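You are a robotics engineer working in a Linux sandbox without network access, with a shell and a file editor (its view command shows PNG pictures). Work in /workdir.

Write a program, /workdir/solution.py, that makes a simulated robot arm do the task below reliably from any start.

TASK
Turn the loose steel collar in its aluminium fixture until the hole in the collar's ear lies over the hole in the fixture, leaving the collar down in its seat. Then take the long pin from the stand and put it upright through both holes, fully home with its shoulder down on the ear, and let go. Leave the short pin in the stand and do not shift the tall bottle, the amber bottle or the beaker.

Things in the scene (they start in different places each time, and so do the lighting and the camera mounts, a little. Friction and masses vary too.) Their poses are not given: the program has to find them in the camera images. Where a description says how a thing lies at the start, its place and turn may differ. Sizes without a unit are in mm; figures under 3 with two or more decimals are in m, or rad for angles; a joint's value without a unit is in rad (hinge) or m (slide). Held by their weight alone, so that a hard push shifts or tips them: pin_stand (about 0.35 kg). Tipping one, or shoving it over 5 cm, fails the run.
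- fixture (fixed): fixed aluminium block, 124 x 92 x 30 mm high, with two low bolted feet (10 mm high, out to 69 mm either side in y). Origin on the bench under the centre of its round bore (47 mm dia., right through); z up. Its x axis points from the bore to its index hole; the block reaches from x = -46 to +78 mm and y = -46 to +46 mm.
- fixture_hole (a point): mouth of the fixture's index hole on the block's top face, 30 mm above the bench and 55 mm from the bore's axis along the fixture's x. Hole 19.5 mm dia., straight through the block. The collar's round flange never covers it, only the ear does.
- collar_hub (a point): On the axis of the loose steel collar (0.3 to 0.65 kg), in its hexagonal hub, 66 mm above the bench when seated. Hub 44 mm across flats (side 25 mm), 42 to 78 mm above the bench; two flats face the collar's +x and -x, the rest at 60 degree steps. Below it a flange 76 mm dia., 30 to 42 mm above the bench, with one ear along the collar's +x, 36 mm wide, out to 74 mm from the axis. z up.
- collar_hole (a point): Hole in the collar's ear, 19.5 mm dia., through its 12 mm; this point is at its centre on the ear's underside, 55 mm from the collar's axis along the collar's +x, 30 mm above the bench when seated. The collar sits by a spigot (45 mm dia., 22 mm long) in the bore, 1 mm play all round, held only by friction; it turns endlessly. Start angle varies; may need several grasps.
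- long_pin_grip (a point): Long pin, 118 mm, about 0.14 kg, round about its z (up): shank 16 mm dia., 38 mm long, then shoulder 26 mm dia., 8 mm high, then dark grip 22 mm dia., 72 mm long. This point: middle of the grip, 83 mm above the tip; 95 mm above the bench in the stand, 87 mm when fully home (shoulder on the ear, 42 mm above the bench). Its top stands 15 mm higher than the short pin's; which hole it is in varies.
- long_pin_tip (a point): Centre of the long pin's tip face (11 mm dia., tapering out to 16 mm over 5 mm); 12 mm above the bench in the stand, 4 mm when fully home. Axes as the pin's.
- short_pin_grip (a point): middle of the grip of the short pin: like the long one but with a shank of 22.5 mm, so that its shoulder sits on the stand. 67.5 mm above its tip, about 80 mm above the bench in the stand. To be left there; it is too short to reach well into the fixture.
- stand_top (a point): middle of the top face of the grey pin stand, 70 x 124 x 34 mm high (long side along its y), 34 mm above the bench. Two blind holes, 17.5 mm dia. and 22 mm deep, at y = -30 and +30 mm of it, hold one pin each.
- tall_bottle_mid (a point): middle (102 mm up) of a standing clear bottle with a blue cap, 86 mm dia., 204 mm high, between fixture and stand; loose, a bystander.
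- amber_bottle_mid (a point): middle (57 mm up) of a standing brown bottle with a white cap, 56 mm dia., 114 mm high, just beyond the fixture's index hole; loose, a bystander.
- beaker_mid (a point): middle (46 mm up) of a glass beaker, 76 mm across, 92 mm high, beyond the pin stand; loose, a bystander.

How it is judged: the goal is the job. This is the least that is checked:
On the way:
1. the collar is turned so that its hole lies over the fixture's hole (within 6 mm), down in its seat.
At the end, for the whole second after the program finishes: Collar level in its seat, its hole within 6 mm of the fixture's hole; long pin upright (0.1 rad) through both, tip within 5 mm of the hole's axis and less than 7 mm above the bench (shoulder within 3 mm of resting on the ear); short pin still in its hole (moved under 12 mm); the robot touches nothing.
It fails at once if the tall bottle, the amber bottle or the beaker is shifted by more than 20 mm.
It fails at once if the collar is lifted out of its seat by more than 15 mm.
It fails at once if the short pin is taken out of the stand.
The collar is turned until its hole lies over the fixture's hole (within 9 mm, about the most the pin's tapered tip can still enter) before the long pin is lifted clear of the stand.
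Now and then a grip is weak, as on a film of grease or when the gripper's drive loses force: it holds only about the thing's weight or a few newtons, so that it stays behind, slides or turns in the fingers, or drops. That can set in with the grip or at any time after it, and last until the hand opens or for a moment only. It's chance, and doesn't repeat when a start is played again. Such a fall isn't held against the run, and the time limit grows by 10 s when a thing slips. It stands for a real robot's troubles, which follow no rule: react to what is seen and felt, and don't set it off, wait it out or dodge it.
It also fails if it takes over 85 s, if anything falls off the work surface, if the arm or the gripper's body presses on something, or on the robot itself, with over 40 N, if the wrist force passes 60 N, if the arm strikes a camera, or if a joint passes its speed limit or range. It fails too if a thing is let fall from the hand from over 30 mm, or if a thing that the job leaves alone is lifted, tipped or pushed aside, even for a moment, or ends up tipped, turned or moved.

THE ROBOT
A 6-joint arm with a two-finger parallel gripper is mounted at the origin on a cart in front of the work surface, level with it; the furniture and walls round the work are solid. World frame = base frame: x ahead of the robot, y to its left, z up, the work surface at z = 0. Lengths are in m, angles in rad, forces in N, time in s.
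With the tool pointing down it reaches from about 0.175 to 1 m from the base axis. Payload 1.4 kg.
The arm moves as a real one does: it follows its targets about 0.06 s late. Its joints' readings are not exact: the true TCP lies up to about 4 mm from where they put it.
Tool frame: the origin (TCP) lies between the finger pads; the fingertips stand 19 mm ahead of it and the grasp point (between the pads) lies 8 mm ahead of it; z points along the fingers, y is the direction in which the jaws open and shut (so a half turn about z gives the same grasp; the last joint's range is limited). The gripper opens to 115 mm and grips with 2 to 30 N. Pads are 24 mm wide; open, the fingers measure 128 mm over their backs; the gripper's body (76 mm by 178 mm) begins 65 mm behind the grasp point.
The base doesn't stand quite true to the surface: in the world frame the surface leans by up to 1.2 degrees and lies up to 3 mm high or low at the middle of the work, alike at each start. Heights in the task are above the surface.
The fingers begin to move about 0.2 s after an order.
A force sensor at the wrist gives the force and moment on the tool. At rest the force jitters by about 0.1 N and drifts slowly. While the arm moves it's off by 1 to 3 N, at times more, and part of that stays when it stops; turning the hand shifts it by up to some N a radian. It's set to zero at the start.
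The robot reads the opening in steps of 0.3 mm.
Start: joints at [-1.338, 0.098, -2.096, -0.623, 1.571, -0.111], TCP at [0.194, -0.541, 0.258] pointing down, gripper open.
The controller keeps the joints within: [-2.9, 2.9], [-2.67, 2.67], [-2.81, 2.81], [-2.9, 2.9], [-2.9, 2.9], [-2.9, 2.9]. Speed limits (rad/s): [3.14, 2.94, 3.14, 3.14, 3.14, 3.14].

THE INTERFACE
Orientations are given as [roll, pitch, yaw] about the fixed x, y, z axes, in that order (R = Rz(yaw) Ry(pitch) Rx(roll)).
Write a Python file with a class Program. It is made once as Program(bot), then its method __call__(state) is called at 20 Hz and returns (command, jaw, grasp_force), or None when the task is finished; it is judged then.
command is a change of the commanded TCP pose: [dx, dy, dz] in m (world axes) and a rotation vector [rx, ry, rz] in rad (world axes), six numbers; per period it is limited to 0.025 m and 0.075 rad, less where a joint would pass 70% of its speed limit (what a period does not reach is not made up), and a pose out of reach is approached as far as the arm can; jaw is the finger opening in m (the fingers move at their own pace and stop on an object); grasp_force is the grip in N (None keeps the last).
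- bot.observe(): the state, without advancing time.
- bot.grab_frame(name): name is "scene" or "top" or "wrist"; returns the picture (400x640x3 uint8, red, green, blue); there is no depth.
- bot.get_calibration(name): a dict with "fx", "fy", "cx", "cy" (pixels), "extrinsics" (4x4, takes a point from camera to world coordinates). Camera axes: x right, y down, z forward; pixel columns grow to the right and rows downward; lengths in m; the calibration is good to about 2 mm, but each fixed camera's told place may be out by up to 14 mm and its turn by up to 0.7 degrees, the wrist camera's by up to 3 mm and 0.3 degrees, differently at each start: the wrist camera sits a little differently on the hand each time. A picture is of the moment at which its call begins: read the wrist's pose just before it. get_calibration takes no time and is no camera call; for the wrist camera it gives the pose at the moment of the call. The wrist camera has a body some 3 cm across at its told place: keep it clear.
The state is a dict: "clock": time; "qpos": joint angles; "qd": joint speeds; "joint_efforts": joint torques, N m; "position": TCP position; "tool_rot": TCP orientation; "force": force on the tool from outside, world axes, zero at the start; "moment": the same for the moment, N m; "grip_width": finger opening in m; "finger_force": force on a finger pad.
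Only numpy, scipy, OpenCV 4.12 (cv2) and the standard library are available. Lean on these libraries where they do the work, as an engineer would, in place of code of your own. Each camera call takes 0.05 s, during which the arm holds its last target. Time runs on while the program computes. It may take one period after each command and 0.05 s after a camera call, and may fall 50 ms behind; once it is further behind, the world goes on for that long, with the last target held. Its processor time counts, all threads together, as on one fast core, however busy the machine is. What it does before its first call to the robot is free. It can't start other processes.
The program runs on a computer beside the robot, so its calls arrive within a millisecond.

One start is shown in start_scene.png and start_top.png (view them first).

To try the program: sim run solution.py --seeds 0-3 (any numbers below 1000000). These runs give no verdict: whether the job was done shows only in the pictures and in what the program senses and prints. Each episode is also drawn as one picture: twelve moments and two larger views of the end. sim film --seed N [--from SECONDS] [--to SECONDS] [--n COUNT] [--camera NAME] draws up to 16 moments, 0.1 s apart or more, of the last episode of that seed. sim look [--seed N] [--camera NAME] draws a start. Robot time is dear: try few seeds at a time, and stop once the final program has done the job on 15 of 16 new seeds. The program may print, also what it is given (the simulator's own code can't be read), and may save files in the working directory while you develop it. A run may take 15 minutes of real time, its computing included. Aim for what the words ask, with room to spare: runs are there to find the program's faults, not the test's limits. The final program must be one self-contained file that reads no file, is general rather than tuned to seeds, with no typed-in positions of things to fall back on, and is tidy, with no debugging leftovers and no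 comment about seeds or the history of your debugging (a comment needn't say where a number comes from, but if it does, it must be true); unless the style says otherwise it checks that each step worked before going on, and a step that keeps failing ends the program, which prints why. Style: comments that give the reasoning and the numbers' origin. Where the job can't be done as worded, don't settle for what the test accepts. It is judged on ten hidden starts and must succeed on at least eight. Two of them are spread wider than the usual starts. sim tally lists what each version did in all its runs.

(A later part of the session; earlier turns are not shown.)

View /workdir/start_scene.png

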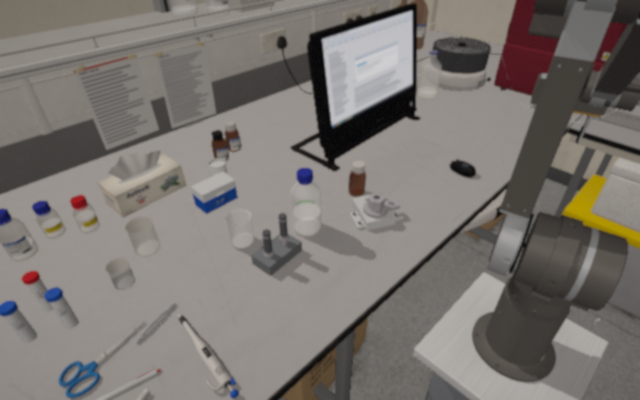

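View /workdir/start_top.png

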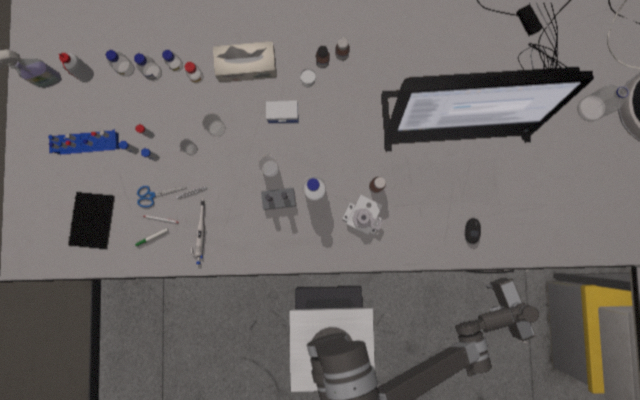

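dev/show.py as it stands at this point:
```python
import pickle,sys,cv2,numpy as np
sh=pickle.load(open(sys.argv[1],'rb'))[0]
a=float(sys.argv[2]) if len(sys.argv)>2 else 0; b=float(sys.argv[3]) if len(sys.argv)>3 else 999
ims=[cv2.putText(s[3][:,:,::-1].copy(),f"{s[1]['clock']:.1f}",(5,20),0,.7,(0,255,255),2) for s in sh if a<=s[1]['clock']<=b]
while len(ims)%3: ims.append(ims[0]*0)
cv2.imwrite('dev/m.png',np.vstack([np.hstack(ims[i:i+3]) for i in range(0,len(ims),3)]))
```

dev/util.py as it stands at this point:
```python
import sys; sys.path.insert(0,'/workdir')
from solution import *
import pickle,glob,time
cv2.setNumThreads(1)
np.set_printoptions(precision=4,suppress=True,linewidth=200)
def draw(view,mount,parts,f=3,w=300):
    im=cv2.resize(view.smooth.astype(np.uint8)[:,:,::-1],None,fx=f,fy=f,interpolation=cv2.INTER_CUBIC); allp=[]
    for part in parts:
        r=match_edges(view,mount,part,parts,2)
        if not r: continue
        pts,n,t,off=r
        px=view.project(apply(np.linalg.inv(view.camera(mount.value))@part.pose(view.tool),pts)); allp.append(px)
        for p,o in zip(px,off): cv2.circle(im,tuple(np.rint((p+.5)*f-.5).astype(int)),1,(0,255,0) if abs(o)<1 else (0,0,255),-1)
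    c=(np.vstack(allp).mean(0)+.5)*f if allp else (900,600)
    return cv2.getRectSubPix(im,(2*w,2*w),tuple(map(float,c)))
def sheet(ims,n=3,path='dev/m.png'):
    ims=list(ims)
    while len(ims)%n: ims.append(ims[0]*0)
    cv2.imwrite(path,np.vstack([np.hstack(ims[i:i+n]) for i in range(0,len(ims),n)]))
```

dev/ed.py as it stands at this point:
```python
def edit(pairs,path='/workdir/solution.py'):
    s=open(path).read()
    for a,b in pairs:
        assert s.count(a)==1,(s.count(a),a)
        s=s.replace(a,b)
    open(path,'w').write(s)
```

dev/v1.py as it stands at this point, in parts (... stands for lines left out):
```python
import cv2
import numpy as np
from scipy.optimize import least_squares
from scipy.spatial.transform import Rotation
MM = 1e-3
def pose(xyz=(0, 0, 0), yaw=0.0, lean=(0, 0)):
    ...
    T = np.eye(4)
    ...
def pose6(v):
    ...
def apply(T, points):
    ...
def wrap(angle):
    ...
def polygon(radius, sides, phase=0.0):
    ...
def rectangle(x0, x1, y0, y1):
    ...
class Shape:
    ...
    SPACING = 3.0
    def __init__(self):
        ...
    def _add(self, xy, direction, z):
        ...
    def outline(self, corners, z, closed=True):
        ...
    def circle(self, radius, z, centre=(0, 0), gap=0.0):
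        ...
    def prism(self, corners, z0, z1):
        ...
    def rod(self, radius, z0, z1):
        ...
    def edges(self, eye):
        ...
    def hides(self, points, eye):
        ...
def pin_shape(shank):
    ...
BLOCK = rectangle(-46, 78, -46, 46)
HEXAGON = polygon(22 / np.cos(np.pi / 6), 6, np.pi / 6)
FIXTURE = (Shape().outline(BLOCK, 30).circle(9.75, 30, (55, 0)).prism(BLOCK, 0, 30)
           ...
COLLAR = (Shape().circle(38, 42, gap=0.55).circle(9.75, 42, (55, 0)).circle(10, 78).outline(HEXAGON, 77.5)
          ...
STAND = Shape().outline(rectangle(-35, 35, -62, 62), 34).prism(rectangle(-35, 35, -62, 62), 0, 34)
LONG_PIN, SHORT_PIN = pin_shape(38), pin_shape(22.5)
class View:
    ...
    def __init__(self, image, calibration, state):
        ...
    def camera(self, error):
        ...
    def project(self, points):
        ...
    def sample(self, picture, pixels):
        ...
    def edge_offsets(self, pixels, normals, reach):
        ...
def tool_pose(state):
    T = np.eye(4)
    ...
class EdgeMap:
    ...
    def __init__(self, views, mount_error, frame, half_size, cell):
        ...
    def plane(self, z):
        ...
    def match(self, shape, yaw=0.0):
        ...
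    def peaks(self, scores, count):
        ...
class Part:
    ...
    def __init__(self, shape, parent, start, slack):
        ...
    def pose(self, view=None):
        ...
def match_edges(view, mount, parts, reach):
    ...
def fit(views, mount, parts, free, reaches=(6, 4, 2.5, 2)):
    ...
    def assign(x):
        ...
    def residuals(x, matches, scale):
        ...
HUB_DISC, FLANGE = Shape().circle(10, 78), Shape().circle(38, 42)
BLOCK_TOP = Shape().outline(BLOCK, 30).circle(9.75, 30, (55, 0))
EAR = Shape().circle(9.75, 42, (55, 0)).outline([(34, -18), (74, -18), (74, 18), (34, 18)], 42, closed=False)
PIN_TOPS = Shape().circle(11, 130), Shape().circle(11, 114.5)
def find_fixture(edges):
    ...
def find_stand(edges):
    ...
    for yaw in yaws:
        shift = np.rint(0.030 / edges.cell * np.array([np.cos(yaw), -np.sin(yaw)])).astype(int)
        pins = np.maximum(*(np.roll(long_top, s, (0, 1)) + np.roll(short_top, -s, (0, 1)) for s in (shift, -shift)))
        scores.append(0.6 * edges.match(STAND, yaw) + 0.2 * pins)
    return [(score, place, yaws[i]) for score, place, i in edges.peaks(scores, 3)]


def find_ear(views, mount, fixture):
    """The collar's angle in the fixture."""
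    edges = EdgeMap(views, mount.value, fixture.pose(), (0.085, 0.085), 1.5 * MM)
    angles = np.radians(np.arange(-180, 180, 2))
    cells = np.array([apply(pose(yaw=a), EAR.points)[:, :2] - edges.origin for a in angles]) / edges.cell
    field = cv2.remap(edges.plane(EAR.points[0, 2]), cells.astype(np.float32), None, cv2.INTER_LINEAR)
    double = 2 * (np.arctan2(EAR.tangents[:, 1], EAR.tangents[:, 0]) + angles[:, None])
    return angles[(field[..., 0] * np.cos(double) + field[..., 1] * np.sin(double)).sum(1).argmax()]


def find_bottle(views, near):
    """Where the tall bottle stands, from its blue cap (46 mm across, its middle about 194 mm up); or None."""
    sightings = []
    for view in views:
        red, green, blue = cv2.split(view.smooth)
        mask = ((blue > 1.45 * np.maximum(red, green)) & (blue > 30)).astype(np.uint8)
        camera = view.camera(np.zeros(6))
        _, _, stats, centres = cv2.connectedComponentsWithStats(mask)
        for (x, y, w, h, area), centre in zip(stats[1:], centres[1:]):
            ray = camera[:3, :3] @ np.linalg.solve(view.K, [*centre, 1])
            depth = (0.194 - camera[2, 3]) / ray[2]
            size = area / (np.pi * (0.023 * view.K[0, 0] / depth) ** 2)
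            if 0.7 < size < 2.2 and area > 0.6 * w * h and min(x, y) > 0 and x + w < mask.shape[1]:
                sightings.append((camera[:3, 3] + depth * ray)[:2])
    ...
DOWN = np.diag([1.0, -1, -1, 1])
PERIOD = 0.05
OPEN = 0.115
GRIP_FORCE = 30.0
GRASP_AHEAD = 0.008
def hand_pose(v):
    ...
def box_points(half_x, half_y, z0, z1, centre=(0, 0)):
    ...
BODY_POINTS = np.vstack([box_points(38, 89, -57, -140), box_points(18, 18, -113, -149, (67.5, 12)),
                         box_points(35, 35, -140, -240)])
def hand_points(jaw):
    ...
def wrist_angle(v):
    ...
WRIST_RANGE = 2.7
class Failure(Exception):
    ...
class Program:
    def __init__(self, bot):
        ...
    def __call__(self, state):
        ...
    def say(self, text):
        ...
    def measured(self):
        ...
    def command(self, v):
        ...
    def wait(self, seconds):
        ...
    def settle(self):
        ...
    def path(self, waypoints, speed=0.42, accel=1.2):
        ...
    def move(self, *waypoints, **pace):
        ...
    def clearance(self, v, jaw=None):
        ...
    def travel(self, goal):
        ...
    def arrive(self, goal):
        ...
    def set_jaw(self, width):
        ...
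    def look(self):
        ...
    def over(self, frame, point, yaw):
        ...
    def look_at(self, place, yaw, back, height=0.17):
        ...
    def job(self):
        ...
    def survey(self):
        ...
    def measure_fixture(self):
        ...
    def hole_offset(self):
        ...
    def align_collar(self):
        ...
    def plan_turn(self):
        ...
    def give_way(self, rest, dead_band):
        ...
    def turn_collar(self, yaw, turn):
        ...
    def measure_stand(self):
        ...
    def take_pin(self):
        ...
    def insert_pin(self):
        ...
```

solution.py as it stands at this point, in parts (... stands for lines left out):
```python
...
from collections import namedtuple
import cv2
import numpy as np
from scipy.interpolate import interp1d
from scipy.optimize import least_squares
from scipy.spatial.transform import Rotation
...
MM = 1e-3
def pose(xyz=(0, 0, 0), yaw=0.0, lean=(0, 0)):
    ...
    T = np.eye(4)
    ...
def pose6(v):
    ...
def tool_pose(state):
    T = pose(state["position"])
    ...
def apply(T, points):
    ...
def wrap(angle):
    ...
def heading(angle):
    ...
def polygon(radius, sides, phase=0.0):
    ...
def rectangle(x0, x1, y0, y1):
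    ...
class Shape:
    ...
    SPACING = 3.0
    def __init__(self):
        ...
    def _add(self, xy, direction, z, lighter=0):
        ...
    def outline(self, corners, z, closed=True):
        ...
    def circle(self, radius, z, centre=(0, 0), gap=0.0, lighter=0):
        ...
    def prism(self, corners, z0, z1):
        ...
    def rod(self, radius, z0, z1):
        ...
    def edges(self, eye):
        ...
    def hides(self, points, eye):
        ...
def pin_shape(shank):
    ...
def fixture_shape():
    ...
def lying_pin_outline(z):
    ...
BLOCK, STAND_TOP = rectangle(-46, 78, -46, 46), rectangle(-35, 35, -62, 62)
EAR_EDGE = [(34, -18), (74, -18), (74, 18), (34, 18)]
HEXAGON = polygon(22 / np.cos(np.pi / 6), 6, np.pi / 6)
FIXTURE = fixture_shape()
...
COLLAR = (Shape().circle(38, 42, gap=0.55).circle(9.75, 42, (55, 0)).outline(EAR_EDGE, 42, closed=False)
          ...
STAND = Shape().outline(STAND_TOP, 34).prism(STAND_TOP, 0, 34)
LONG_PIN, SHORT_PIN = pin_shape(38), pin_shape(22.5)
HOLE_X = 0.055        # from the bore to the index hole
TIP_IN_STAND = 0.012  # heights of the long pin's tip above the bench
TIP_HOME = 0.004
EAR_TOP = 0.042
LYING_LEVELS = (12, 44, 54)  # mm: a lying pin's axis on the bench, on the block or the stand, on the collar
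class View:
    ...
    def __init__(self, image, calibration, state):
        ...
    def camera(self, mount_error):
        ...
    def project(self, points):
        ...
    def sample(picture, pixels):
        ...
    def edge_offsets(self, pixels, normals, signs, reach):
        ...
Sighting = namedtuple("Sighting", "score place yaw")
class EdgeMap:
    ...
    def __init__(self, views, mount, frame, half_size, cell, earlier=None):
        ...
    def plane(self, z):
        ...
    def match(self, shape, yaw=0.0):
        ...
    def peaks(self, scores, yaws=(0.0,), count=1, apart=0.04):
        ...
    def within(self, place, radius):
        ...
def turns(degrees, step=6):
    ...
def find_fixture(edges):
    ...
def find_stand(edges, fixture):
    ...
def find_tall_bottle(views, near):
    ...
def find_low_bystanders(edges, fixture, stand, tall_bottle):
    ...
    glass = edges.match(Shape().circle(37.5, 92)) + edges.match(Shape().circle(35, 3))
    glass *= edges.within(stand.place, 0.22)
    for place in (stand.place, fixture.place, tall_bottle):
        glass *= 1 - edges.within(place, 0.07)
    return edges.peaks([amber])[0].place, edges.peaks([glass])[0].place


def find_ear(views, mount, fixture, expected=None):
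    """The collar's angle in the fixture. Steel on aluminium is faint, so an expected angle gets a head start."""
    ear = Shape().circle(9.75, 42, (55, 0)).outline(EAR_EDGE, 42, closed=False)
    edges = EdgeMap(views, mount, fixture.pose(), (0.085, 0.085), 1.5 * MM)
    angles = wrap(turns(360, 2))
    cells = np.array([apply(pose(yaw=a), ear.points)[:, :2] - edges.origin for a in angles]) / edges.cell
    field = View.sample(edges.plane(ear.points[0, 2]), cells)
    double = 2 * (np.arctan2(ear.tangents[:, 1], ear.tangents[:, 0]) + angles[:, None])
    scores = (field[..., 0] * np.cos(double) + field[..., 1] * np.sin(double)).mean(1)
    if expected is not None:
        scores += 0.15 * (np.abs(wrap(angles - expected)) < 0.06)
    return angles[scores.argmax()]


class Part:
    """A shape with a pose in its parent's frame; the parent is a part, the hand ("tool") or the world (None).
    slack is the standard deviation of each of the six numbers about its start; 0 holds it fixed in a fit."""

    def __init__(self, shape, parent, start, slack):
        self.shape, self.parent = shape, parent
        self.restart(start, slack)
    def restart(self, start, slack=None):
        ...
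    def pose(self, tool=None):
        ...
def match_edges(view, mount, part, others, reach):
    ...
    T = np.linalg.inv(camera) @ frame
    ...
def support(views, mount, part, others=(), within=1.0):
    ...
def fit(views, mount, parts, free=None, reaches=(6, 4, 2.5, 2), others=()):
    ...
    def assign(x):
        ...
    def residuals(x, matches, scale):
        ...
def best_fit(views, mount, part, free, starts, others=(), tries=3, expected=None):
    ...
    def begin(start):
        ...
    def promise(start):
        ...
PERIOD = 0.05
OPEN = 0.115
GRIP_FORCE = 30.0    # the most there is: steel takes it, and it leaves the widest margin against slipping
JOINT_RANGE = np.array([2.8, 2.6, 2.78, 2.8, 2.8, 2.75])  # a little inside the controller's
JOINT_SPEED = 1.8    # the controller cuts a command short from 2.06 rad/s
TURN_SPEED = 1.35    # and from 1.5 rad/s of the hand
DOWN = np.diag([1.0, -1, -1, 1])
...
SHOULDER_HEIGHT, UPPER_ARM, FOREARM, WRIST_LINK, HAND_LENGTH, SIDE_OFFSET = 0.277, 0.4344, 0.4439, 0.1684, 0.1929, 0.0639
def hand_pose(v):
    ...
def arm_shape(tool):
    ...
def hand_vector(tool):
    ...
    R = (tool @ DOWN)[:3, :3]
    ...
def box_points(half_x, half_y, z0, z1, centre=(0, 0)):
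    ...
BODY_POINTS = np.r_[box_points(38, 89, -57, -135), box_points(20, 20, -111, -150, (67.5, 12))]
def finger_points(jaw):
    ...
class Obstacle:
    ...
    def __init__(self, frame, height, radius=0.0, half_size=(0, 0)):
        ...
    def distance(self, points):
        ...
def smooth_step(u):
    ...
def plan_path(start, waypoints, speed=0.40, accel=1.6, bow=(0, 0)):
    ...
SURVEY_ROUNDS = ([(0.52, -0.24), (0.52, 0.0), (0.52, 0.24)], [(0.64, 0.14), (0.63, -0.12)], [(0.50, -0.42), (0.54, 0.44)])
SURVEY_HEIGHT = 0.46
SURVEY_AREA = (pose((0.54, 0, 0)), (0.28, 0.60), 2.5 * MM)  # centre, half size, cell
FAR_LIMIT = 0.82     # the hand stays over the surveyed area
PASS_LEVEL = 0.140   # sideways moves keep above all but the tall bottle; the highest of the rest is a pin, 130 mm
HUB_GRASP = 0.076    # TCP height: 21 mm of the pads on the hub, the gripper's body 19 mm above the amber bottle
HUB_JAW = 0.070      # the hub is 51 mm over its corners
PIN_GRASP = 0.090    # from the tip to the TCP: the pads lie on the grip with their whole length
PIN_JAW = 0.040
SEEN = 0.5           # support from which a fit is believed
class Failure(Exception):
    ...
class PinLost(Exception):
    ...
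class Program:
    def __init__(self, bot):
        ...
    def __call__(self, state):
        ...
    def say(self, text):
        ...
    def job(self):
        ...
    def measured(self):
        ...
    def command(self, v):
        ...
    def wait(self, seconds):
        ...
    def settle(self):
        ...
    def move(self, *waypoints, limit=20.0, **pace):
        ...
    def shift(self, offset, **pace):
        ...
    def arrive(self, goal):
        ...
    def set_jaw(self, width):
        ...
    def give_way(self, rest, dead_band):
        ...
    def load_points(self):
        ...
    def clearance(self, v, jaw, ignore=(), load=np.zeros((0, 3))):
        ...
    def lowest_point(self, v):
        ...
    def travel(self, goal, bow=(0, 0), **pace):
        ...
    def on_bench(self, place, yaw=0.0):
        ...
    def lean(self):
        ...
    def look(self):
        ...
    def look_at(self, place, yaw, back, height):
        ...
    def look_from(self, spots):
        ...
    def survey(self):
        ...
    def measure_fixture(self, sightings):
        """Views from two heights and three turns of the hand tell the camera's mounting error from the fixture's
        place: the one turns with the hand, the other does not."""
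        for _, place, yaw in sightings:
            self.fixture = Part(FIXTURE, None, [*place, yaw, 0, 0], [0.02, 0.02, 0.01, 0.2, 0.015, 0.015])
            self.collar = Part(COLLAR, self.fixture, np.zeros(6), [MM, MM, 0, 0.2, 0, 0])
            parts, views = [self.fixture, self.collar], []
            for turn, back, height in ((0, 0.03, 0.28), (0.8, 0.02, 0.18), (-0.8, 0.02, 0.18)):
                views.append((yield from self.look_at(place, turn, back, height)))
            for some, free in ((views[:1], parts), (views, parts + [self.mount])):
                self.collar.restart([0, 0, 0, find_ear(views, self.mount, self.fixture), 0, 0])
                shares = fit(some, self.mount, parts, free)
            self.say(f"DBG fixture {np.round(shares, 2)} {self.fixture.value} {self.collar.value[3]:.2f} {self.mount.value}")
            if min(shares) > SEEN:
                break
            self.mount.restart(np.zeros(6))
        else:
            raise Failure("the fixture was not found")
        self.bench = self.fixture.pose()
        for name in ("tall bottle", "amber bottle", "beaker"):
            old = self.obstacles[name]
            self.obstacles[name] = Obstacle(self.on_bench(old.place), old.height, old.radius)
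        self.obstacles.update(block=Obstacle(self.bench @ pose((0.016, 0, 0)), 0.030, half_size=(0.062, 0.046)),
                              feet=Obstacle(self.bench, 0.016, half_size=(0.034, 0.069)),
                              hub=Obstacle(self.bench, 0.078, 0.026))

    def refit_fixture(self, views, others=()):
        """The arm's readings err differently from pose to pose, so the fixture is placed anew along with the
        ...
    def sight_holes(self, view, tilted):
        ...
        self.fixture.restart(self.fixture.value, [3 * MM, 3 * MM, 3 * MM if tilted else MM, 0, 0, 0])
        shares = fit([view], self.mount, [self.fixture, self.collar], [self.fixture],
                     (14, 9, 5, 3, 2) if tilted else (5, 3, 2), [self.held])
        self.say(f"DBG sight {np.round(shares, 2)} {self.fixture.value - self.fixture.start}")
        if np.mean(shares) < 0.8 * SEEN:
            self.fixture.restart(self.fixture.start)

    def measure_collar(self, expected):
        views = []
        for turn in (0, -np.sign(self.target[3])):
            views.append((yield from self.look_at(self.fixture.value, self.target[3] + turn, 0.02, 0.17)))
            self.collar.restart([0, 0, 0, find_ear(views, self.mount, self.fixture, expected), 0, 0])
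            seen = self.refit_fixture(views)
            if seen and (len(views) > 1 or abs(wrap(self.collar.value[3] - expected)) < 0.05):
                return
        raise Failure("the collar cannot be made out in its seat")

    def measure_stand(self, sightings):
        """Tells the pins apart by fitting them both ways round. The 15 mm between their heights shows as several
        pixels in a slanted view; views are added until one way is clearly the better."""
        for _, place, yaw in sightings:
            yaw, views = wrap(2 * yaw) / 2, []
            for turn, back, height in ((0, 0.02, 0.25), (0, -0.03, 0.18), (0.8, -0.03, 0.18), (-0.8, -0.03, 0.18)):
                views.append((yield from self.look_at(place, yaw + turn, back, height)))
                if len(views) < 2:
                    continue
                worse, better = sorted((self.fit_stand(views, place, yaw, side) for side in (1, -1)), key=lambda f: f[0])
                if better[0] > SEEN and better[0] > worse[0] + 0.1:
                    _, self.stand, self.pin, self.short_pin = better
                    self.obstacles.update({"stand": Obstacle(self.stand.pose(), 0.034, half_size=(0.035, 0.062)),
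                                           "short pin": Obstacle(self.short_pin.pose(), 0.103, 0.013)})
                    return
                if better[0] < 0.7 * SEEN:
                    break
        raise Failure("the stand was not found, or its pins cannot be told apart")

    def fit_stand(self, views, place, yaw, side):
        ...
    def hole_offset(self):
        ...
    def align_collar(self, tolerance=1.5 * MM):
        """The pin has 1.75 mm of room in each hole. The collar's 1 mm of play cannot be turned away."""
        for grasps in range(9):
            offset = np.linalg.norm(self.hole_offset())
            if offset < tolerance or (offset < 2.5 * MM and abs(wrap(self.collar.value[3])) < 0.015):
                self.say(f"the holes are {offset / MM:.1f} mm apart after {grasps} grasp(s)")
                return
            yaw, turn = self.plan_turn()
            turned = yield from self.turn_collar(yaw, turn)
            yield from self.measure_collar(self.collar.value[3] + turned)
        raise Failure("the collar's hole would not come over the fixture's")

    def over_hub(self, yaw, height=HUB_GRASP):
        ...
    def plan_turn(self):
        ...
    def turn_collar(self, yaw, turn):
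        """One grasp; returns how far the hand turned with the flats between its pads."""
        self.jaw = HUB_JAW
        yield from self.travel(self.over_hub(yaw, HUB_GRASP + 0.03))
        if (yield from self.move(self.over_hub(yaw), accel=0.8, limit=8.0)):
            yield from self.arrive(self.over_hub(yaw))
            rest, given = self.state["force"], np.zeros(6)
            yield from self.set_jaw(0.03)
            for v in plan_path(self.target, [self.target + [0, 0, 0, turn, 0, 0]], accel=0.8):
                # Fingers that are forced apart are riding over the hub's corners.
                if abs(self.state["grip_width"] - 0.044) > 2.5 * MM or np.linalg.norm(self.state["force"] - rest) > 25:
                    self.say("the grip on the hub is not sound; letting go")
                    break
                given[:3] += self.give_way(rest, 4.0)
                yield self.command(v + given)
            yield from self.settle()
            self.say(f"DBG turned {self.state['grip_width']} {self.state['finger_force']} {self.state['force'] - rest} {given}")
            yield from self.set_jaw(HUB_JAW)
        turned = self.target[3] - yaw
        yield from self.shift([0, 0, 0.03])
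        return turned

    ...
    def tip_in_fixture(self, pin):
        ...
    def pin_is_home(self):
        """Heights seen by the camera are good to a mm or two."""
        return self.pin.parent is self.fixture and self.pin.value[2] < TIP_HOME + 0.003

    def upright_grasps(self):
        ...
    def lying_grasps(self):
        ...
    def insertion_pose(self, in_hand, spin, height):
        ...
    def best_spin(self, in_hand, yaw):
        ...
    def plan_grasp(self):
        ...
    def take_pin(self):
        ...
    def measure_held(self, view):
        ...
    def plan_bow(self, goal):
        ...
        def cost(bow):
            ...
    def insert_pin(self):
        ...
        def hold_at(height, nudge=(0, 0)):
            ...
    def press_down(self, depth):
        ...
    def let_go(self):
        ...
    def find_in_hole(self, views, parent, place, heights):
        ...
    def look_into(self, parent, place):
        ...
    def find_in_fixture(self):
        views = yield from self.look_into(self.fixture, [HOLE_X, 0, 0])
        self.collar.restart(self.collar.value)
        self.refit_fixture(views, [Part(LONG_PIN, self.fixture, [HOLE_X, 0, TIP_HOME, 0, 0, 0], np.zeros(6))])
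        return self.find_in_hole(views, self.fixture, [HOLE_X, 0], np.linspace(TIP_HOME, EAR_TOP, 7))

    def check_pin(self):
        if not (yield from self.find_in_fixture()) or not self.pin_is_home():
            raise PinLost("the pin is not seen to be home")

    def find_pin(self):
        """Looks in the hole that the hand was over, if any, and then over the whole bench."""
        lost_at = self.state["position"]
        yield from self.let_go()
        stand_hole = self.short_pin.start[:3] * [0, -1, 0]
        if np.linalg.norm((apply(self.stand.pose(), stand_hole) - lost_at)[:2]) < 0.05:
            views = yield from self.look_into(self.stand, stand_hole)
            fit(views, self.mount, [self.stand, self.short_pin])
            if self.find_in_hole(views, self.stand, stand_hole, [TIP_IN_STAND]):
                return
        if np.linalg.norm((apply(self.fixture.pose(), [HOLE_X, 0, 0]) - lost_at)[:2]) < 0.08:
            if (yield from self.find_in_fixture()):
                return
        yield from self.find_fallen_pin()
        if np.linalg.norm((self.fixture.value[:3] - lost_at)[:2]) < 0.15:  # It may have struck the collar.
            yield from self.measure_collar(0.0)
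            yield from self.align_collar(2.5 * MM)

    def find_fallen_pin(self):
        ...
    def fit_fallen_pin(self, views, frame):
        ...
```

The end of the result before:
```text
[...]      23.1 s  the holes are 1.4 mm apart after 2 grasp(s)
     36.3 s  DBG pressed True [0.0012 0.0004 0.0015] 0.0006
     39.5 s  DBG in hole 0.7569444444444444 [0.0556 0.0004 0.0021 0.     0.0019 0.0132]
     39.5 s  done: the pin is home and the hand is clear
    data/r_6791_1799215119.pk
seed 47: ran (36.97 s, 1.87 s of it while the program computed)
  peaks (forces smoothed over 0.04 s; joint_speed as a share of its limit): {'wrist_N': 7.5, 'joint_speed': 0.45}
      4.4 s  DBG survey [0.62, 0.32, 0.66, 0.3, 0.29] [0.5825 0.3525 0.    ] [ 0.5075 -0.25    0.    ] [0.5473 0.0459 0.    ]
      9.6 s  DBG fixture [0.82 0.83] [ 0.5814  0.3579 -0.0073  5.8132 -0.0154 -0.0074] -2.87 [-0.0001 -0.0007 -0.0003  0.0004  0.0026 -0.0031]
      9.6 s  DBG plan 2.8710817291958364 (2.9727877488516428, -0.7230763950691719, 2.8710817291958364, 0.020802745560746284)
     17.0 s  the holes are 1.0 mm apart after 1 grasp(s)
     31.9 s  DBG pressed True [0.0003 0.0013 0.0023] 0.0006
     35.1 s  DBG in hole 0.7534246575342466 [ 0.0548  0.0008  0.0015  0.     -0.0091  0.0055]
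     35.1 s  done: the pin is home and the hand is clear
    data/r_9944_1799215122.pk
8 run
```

```bash
cd /workdir; python3 dev/show.py data/r_7322_1799215070.pk 5 10; cp dev/m.png dev/m2.png; python3 - <<'E'
import cv2
im=cv2.imread('/workdir/dev/m2.png')
import numpy as np
cv2.imwrite('/workdir/dev/m.png',np.hstack([cv2.resize(im[40:300,170+640*i:430+640*i],None,fx=2.4,fy=2.4,interpolation=cv2.INTER_CUBIC) for i in range(3)]))
E
```

View /workdir/dev/m.png

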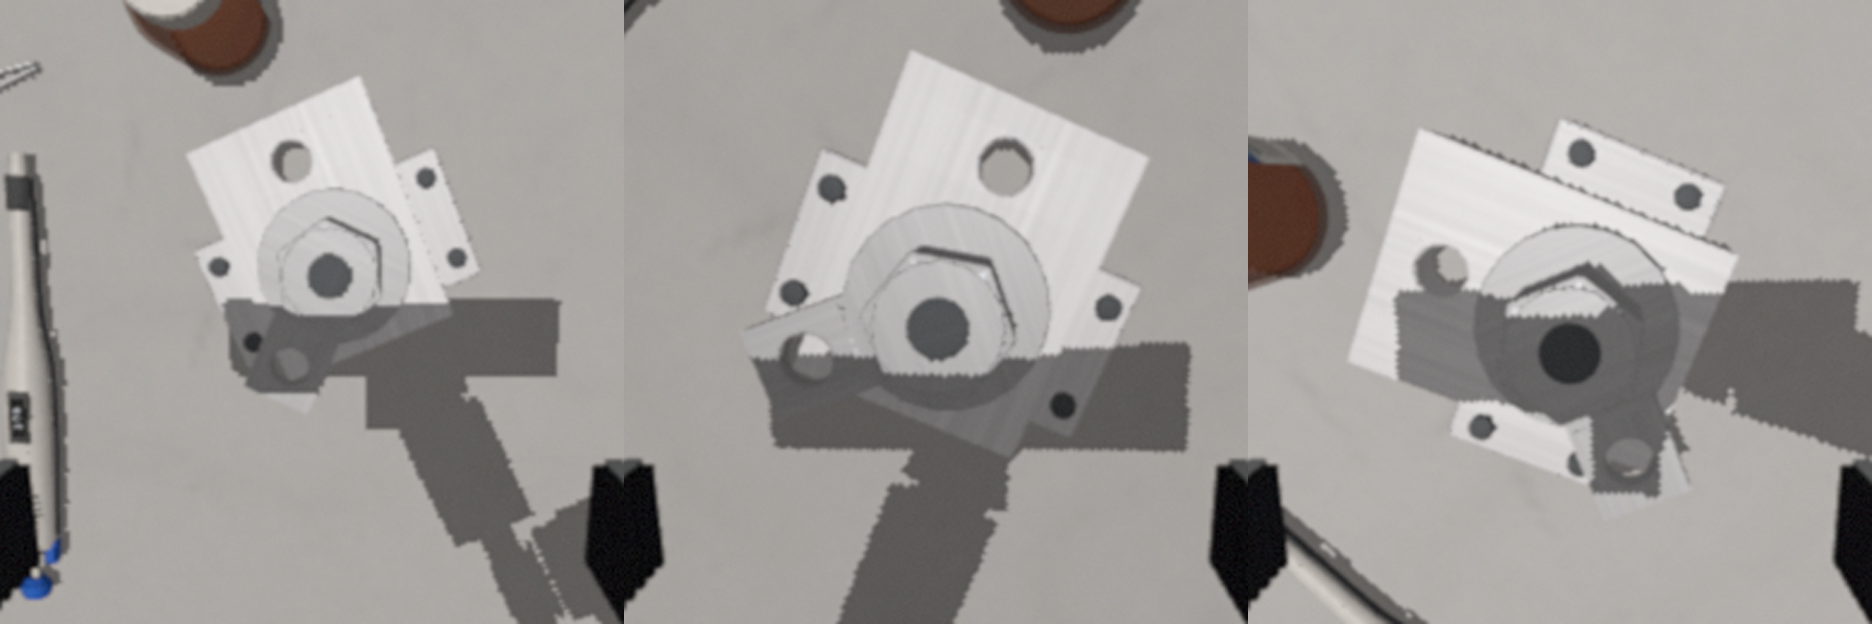

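```bash
cd /workdir/dev; cat > t13.py <<'E'
from util import *
def scores(views,mount,fixture,shape,cell=1.5*MM,e=None):
    angles = wrap(turns(360, 2))
    cells = np.array([apply(pose(yaw=a), shape.points)[:, :2] - e.origin for a in angles]) / e.cell
    field = View.sample(e.plane(shape.points[0, 2]), cells)
    double = 2 * (np.arctan2(shape.tangents[:, 1], shape.tangents[:, 0]) + angles[:, None])
    return (field[..., 0] * np.cos(double) + field[..., 1] * np.sin(double)).mean(1)
hole=Shape().circle(9.75,42,(55,0));edge=Shape().outline(EAR_EDGE,42,closed=False);arc=Shape().outline(38*heading(np.linspace(-.4,.4,5)).T,42,closed=False);hexa=Shape().outline(HEXAGON,77.5)
A=wrap(turns(360,2));R=[]
for f in sorted(glob.glob('/workdir/data/r_*')):
    sh,_,parts=pickle.load(open(f,'rb'));m=Part(Shape(),None,parts['mount'],np.zeros(6))
    fx=Part(FIXTURE,None,parts['fixture'],[.003]*3+[.01,0,0])
    V=[View(im,c,st) for n,st,c,im in sh if st['position'][2]<.44][:4]
    fit(V[:3],m,[fx])
    for name,vs in (('init',V[:3]),('post',V[3:4])):
        if name=='post' and ('7322' in f): continue
        e=EdgeMap(vs,m,fx.pose(),(.085,.085),1.5*MM);S=[scores(vs,m,fx,s,e=e) for s in (hole,edge,arc,hexa)]
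        row=[]
        for w in ((.44,.56,0,0),(.35,.65,-.3,0),(.35,.65,-.3,.3),(.25,.75,-.4,.2)):
            s=sum(a*b for a,b in zip(w,S));i=s.argmax();row.append(f"{A[i]:6.2f} {s[i]-s[np.abs(wrap(A-A[i]))>.2].max():.2f}")
        print(f[-19:],name,' | '.join(row),[round(float(x[i]),2) for x in S])
E
python3 t13.py
```

```text
_1564_1799214216.pk init  -2.76 0.09 |  -2.76 0.29 |  -2.76 0.36 |  -2.76 0.45 [0.59, 0.64, 0.31, 0.49]
_1564_1799214216.pk post   0.00 0.42 |   0.00 0.53 |   0.00 0.57 |   0.00 0.54 [0.52, 0.67, 0.32, 0.47]
_1931_1799214216.pk init   1.01 0.20 |   1.01 0.45 |   1.01 0.46 |   1.01 0.59 [0.61, 0.65, 0.03, 0.47]
_1931_1799214216.pk post   0.00 0.58 |   0.00 0.74 |   0.00 0.78 |   0.00 0.77 [0.78, 0.81, -0.02, 0.52]
_1931_1799214401.pk init   1.01 0.19 |   1.01 0.44 |   1.01 0.45 |   1.01 0.58 [0.6, 0.64, 0.05, 0.47]
_1931_1799214401.pk post   0.00 0.56 |   0.00 0.75 |   0.00 0.78 |   0.00 0.77 [0.77, 0.8, -0.03, 0.55]
_2766_1799214887.pk init   1.19 0.17 |   1.19 0.32 |   1.19 0.33 |   1.19 0.41 [0.75, 0.53, 0.37, 0.57]
_2766_1799214887.pk post   0.00 0.70 |   0.00 0.72 |   0.00 0.78 |   0.00 0.73 [0.86, 0.8, 0.11, 0.59]
_3050_1799215118.pk init  -1.99 0.13 |  -1.99 0.44 |  -1.99 0.45 |  -1.99 0.48 [0.61, 0.48, -0.04, 0.54]
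_3050_1799215118.pk post   0.00 0.54 |   0.00 0.58 |   0.00 0.67 |   0.00 0.65 [0.66, 0.7, 0.12, 0.51]
_3131_1799214652.pk init  -1.08 0.13 |  -1.08 0.26 |  -1.08 0.26 |  -1.08 0.37 [0.49, 0.71, 0.27, 0.58]
_3131_1799214652.pk post   0.00 0.62 |   0.00 0.66 |   0.00 0.71 |   0.00 0.67 [0.89, 0.69, 0.19, 0.54]
_4308_1799214276.pk init   1.01 0.23 |   1.01 0.48 |   1.01 0.49 |   1.01 0.61 [0.67, 0.65, 0.09, 0.57]
_4308_1799214276.pk post   0.00 0.57 |   0.00 0.66 |   0.00 0.72 |   0.00 0.70 [0.75, 0.67, 0.11, 0.63]
_4468_1799215070.pk init   1.99 0.07 |   1.99 0.36 |   1.99 0.38 |   1.99 0.51 [0.56, 0.56, -0.03, 0.41]
_4468_1799215070.pk post   0.00 0.54 |   0.00 0.67 |   0.00 0.74 |   0.00 0.70 [0.73, 0.71, -0.05, 0.42]
_4809_1799214216.pk init  -2.30 0.19 |  -2.30 0.43 |  -2.30 0.49 |  -2.30 0.61 [0.61, 0.67, -0.03, 0.56]
_4809_1799214216.pk post   0.03 0.57 |   0.03 0.52 |   0.03 0.55 |   0.03 0.49 [0.86, 0.7, 0.08, 0.55]
_5663_1799215070.pk init  -2.41 0.08 |  -2.41 0.34 |  -2.41 0.41 |  -2.41 0.51 [0.6, 0.45, 0.0, 0.62]
_5663_1799215070.pk post   0.00 0.54 |   0.00 0.65 |   0.00 0.67 |   0.00 0.68 [0.86, 0.61, 0.11, 0.59]
_6158_1799214269.pk init  -2.86 0.17 |  -2.86 0.41 |  -2.86 0.47 |  -2.86 0.57 [0.57, 0.54, -0.05, 0.55]
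_6158_1799214269.pk post   0.00 0.48 |   0.00 0.53 |   0.00 0.58 |   0.00 0.55 [0.73, 0.51, -0.19, 0.48]
_6374_1799214810.pk init  -2.62 0.08 |  -2.62 0.36 |  -2.62 0.45 |  -2.62 0.48 [0.61, 0.36, -0.13, 0.55]
_6374_1799214810.pk post   0.03 0.56 |   0.03 0.64 |   0.03 0.65 |   0.03 0.66 [0.6, 0.79, -0.09, 0.48]
_6416_1799215107.pk init  -0.91 0.12 |  -0.91 0.32 |  -0.91 0.35 |  -0.91 0.45 [0.56, 0.65, 0.04, 0.63]
_6416_1799215107.pk post   0.00 0.54 |   0.00 0.58 |   0.00 0.64 |   0.00 0.55 [0.9, 0.5, -0.02, 0.68]
_6610_1799214716.pk init  -2.09 0.25 |  -2.09 0.44 |  -2.09 0.44 |  -2.09 0.54 [0.67, 0.71, 0.1, 0.63]
_6610_1799214716.pk post   0.00 0.53 |   0.00 0.58 |   0.00 0.64 |   0.00 0.58 [0.87, 0.56, 0.22, 0.54]
_6791_1799215119.pk init  -1.64 0.31 |  -1.64 0.57 |  -1.64 0.67 |  -1.64 0.68 [0.69, 0.72, 0.03, 0.59]
_6791_1799215119.pk post  -0.77 0.18 |  -0.73 0.27 |  -0.77 0.35 |  -0.73 0.41 [0.59, 0.65, 0.32, 0.58]
_6828_1799214269.pk init  -2.41 0.37 |  -2.41 0.54 |  -2.41 0.62 |  -2.41 0.69 [0.68, 0.82, 0.16, 0.54]
_6828_1799214269.pk post   0.00 0.48 |   0.00 0.54 |   0.00 0.58 |   0.00 0.57 [0.52, 0.59, 0.03, 0.45]
r_720_1799214001.pk init  -0.63 0.24 |  -0.63 0.47 |  -0.63 0.56 |  -0.63 0.64 [0.7, 0.64, 0.07, 0.64]
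r_720_1799214001.pk post   0.03 0.56 |   0.03 0.66 |   0.03 0.69 |   0.03 0.67 [0.71, 0.78, -0.06, 0.62]
_7322_1799215070.pk init   0.00 0.02 |   2.30 0.23 |   2.30 0.26 |   2.30 0.34 [0.6, 0.43, -0.08, 0.45]
_8583_1799214001.pk init   2.13 0.30 |   2.13 0.51 |   2.13 0.51 |   2.13 0.61 [0.82, 0.66, 0.06, 0.57]
_8583_1799214001.pk post   0.00 0.61 |   0.00 0.60 |   0.00 0.65 |   0.00 0.59 [0.72, 0.74, 0.16, 0.66]
_8715_1799214216.pk init   1.15 0.20 |   1.15 0.45 |   1.15 0.46 |   1.15 0.60 [0.6, 0.63, 0.01, 0.52]
_8715_1799214216.pk post   0.00 0.57 |   0.00 0.69 |   0.00 0.76 |   0.00 0.73 [0.8, 0.64, -0.03, 0.48]
r_885_1799213462.pk init   2.79 0.05 |   2.79 0.26 |   2.79 0.34 |   2.79 0.42 [0.63, 0.5, 0.08, 0.54]
r_885_1799213462.pk post   0.00 0.45 |   0.00 0.56 |   0.00 0.60 |   0.00 0.59 [0.53, 0.64, 0.0, 0.47]
_8986_1799214001.pk init   3.04 0.22 |   3.04 0.39 |   3.04 0.40 |   3.04 0.48 [0.76, 0.58, 0.13, 0.6]
_8986_1799214001.pk post   0.00 0.52 |   0.00 0.52 |   0.00 0.58 |   0.00 0.52 [0.79, 0.58, 0.36, 0.59]
_9080_1799215070.pk init  -2.44 0.10 |  -2.44 0.28 |  -2.44 0.37 |  -2.44 0.43 [0.64, 0.52, 0.18, 0.56]
_9080_1799215070.pk post   0.00 0.52 |   0.00 0.44 |   0.00 0.47 |   0.00 0.39 [0.7, 0.64, 0.17, 0.5]
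_9936_1799214272.pk init   1.40 0.19 |   1.40 0.44 |   1.40 0.51 |   1.40 0.56 [0.63, 0.55, -0.02, 0.52]
_9936_1799214272.pk post   0.00 0.65 |   0.00 0.70 |   0.00 0.75 |   0.00 0.70 [0.86, 0.73, -0.07, 0.58]
_9944_1799215122.pk init  -2.86 0.27 |  -2.86 0.51 |  -2.86 0.55 |  -2.86 0.64 [0.77, 0.62, -0.02, 0.48]
_9944_1799215122.pk post   0.00 0.46 |   0.00 0.62 |   0.00 0.65 |   0.00 0.61 [0.68, 0.67, 0.03, 0.54]
```

```bash
cd /workdir/dev; python3 - <<'E'
from ed import edit
s=open('/workdir/solution.py').read()
def between(a,b): return s[s.index(a):s.index(b,s.index(a))]
edit([
(between('def find_ear','class Part'),'''def find_ear(views, mount, fixture):
    """The collar's angle in the fixture, and whether it clearly beats all others. Steel on aluminium is faint and
    the fixture's own hole looks like the ear's, so the hole counts little, and an unbroken flange rim where the
    ear would join it counts against an angle."""
    edges = EdgeMap(views, mount, fixture.pose(), (0.085, 0.085), 1.5 * MM)
    angles, scores = wrap(turns(360, 2)), 0
    for weight, shape in ((0.75, Shape().outline(EAR_EDGE, 42, closed=False)),
                          (0.25, Shape().circle(9.75, 42, (55, 0))),
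                          (0.2, Shape().outline(HEXAGON, 77.5)),
                          (-0.4, Shape().outline(38 * heading(np.linspace(-0.4, 0.4, 5)).T, 42, closed=False))):
        cells = np.array([apply(pose(yaw=a), shape.points)[:, :2] - edges.origin for a in angles]) / edges.cell
        field = View.sample(edges.plane(shape.points[0, 2]), cells)
        double = 2 * (np.arctan2(shape.tangents[:, 1], shape.tangents[:, 0]) + angles[:, None])
        scores = scores + weight * (field[..., 0] * np.cos(double) + field[..., 1] * np.sin(double)).mean(1)
    best = angles[scores.argmax()]
    return best, scores.max() > scores[np.abs(wrap(angles - best)) > 0.2].max() + 0.15


'''),
('''                self.collar.restart([0, 0, 0, find_ear(views, self.mount, self.fixture), 0, 0])
''','''                angle, sure = find_ear(views, self.mount, self.fixture)
                self.collar.restart([0, 0, 0, angle, 0, 0])
'''),
('''                              hub=Obstacle(self.bench, 0.078, 0.026))
''','''                              hub=Obstacle(self.bench, 0.078, 0.026))
        if not sure:
            yield from self.measure_collar()
'''),
(between('    def measure_collar','    def measure_stand'),'''    def measure_collar(self):
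        """Views are added from other sides, which also moves the hand's shadow, until the ear is clear."""
        views, inward = [], -np.copysign(1.0, self.target[3])
        for turn in (0, inward, inward, inward):
            views.append((yield from self.look_at(self.fixture.value, self.target[3] + turn, 0.02, 0.17)))
            angle, sure = find_ear(views, self.mount, self.fixture)
            self.collar.restart([0, 0, 0, angle, 0, 0])
            if self.refit_fixture(views) and sure:
                return
        raise Failure("the collar cannot be made out in its seat")

'''),
('''            yaw, turn = self.plan_turn()
            turned = yield from self.turn_collar(yaw, turn)
            yield from self.measure_collar(self.collar.value[3] + turned)
''','''            yield from self.turn_collar(*self.plan_turn())
            yield from self.measure_collar()
'''),
('''        """One grasp; returns how far the hand turned with the flats between its pads."""
''','''        """One grasp. How far the collar has really turned is seen afterwards."""
'''),
('''        turned = self.target[3] - yaw
        yield from self.shift([0, 0, 0.03])
        return turned
''','''        yield from self.shift([0, 0, 0.03])
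'''),
("self.measure_collar(0.0)","self.measure_collar()"),
("self.pin.value[2] < TIP_HOME + 0.003","self.pin.value[2] < TIP_HOME + 0.002"),
('''        self.refit_fixture(views, [Part(LONG_PIN, self.fixture, [HOLE_X, 0, TIP_HOME, 0, 0, 0], np.zeros(6))])
        return self.find_in_hole(views, self.fixture, [HOLE_X, 0], np.linspace(TIP_HOME, EAR_TOP, 7))
''','''        self.refit_fixture(views, [Part(LONG_PIN, self.fixture, [HOLE_X, 0, TIP_HOME, 0, 0, 0], np.zeros(6))])
        found = self.find_in_hole(views, self.fixture, [HOLE_X, 0], np.linspace(TIP_HOME, EAR_TOP, 7))
        angle, sure = find_ear(views, self.mount, self.fixture)
        if found and sure and abs(angle) > 0.2:
            raise Failure("the pin stands in the fixture but not through the collar's ear")
        return found
'''),
])
E
grep "DBG stand" out.txt | paste - - | cut -c1-120; cat > t14.py <<'E'
from util import *
for f in sorted(glob.glob('/workdir/data/r_*')):
    sh,log,parts=pickle.load(open(f,'rb'))
    a=np.array([(l[0]['clock'],l[0]['finger_force'],l[0]['grip_width'],l[2]) for l in log])
    hold=(a[:,3]<.031); ok=hold.copy()
    for k in range(1,12): ok&=np.roll(hold,k)
    w=ok&(a[:,1]<27)
    if w.any(): print(f,a[w][[0,-1]],w.sum())
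E
python3 t14.py
```

```text
     21.4 s  DBG stand [0.88 0.82 0.77]	     21.4 s  DBG stand [0.87 0.46 0.43]
     13.1 s  DBG stand [0.9  0.81 0.69]	     13.1 s  DBG stand [0.8  0.33 0.47]
     20.3 s  DBG stand [0.93 0.76 0.78]	     20.3 s  DBG stand [0.92 0.49 0.49]
     20.8 s  DBG stand [0.93 0.46 0.53]	     20.8 s  DBG stand [0.93 0.79 0.82]
     20.2 s  DBG stand [0.88 0.82 0.76]	     20.2 s  DBG stand [0.89 0.54 0.5 ]
     19.6 s  DBG stand [0.79 0.45 0.57]	     19.6 s  DBG stand [0.79 0.83 0.83]
     25.8 s  DBG stand [0.88 0.76 0.74]	     25.8 s  DBG stand [0.9  0.52 0.48]
     20.7 s  DBG stand [0.9  0.45 0.57]	     20.7 s  DBG stand [0.9  0.8  0.82]
/workdir/data/r_1931_1799214401.pk [[29.8667  0.      0.0246  0.005 ]
 [47.1667 12.4206  0.0215  0.005 ]] 12
/workdir/data/r_2766_1799214887.pk [[30.825   0.      0.0246  0.005 ]
 [30.925   0.      0.0278  0.005 ]] 3
/workdir/data/r_3131_1799214652.pk [[26.275   0.      0.0246  0.005 ]
 [26.575   0.      0.018   0.005 ]] 7
/workdir/data/r_6374_1799214810.pk [[26.7583  3.0434  0.0219  0.005 ]
 [30.3583  0.      0.018   0.005 ]] 11
/workdir/data/r_6610_1799214716.pk [[30.45    0.      0.0246  0.005 ]
 [30.75    0.      0.018   0.005 ]] 7
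/workdir/data/r_6828_1799214269.pk [[29.7    17.126   0.0215  0.005 ]
 [29.9    16.5428  0.0215  0.005 ]] 5
```

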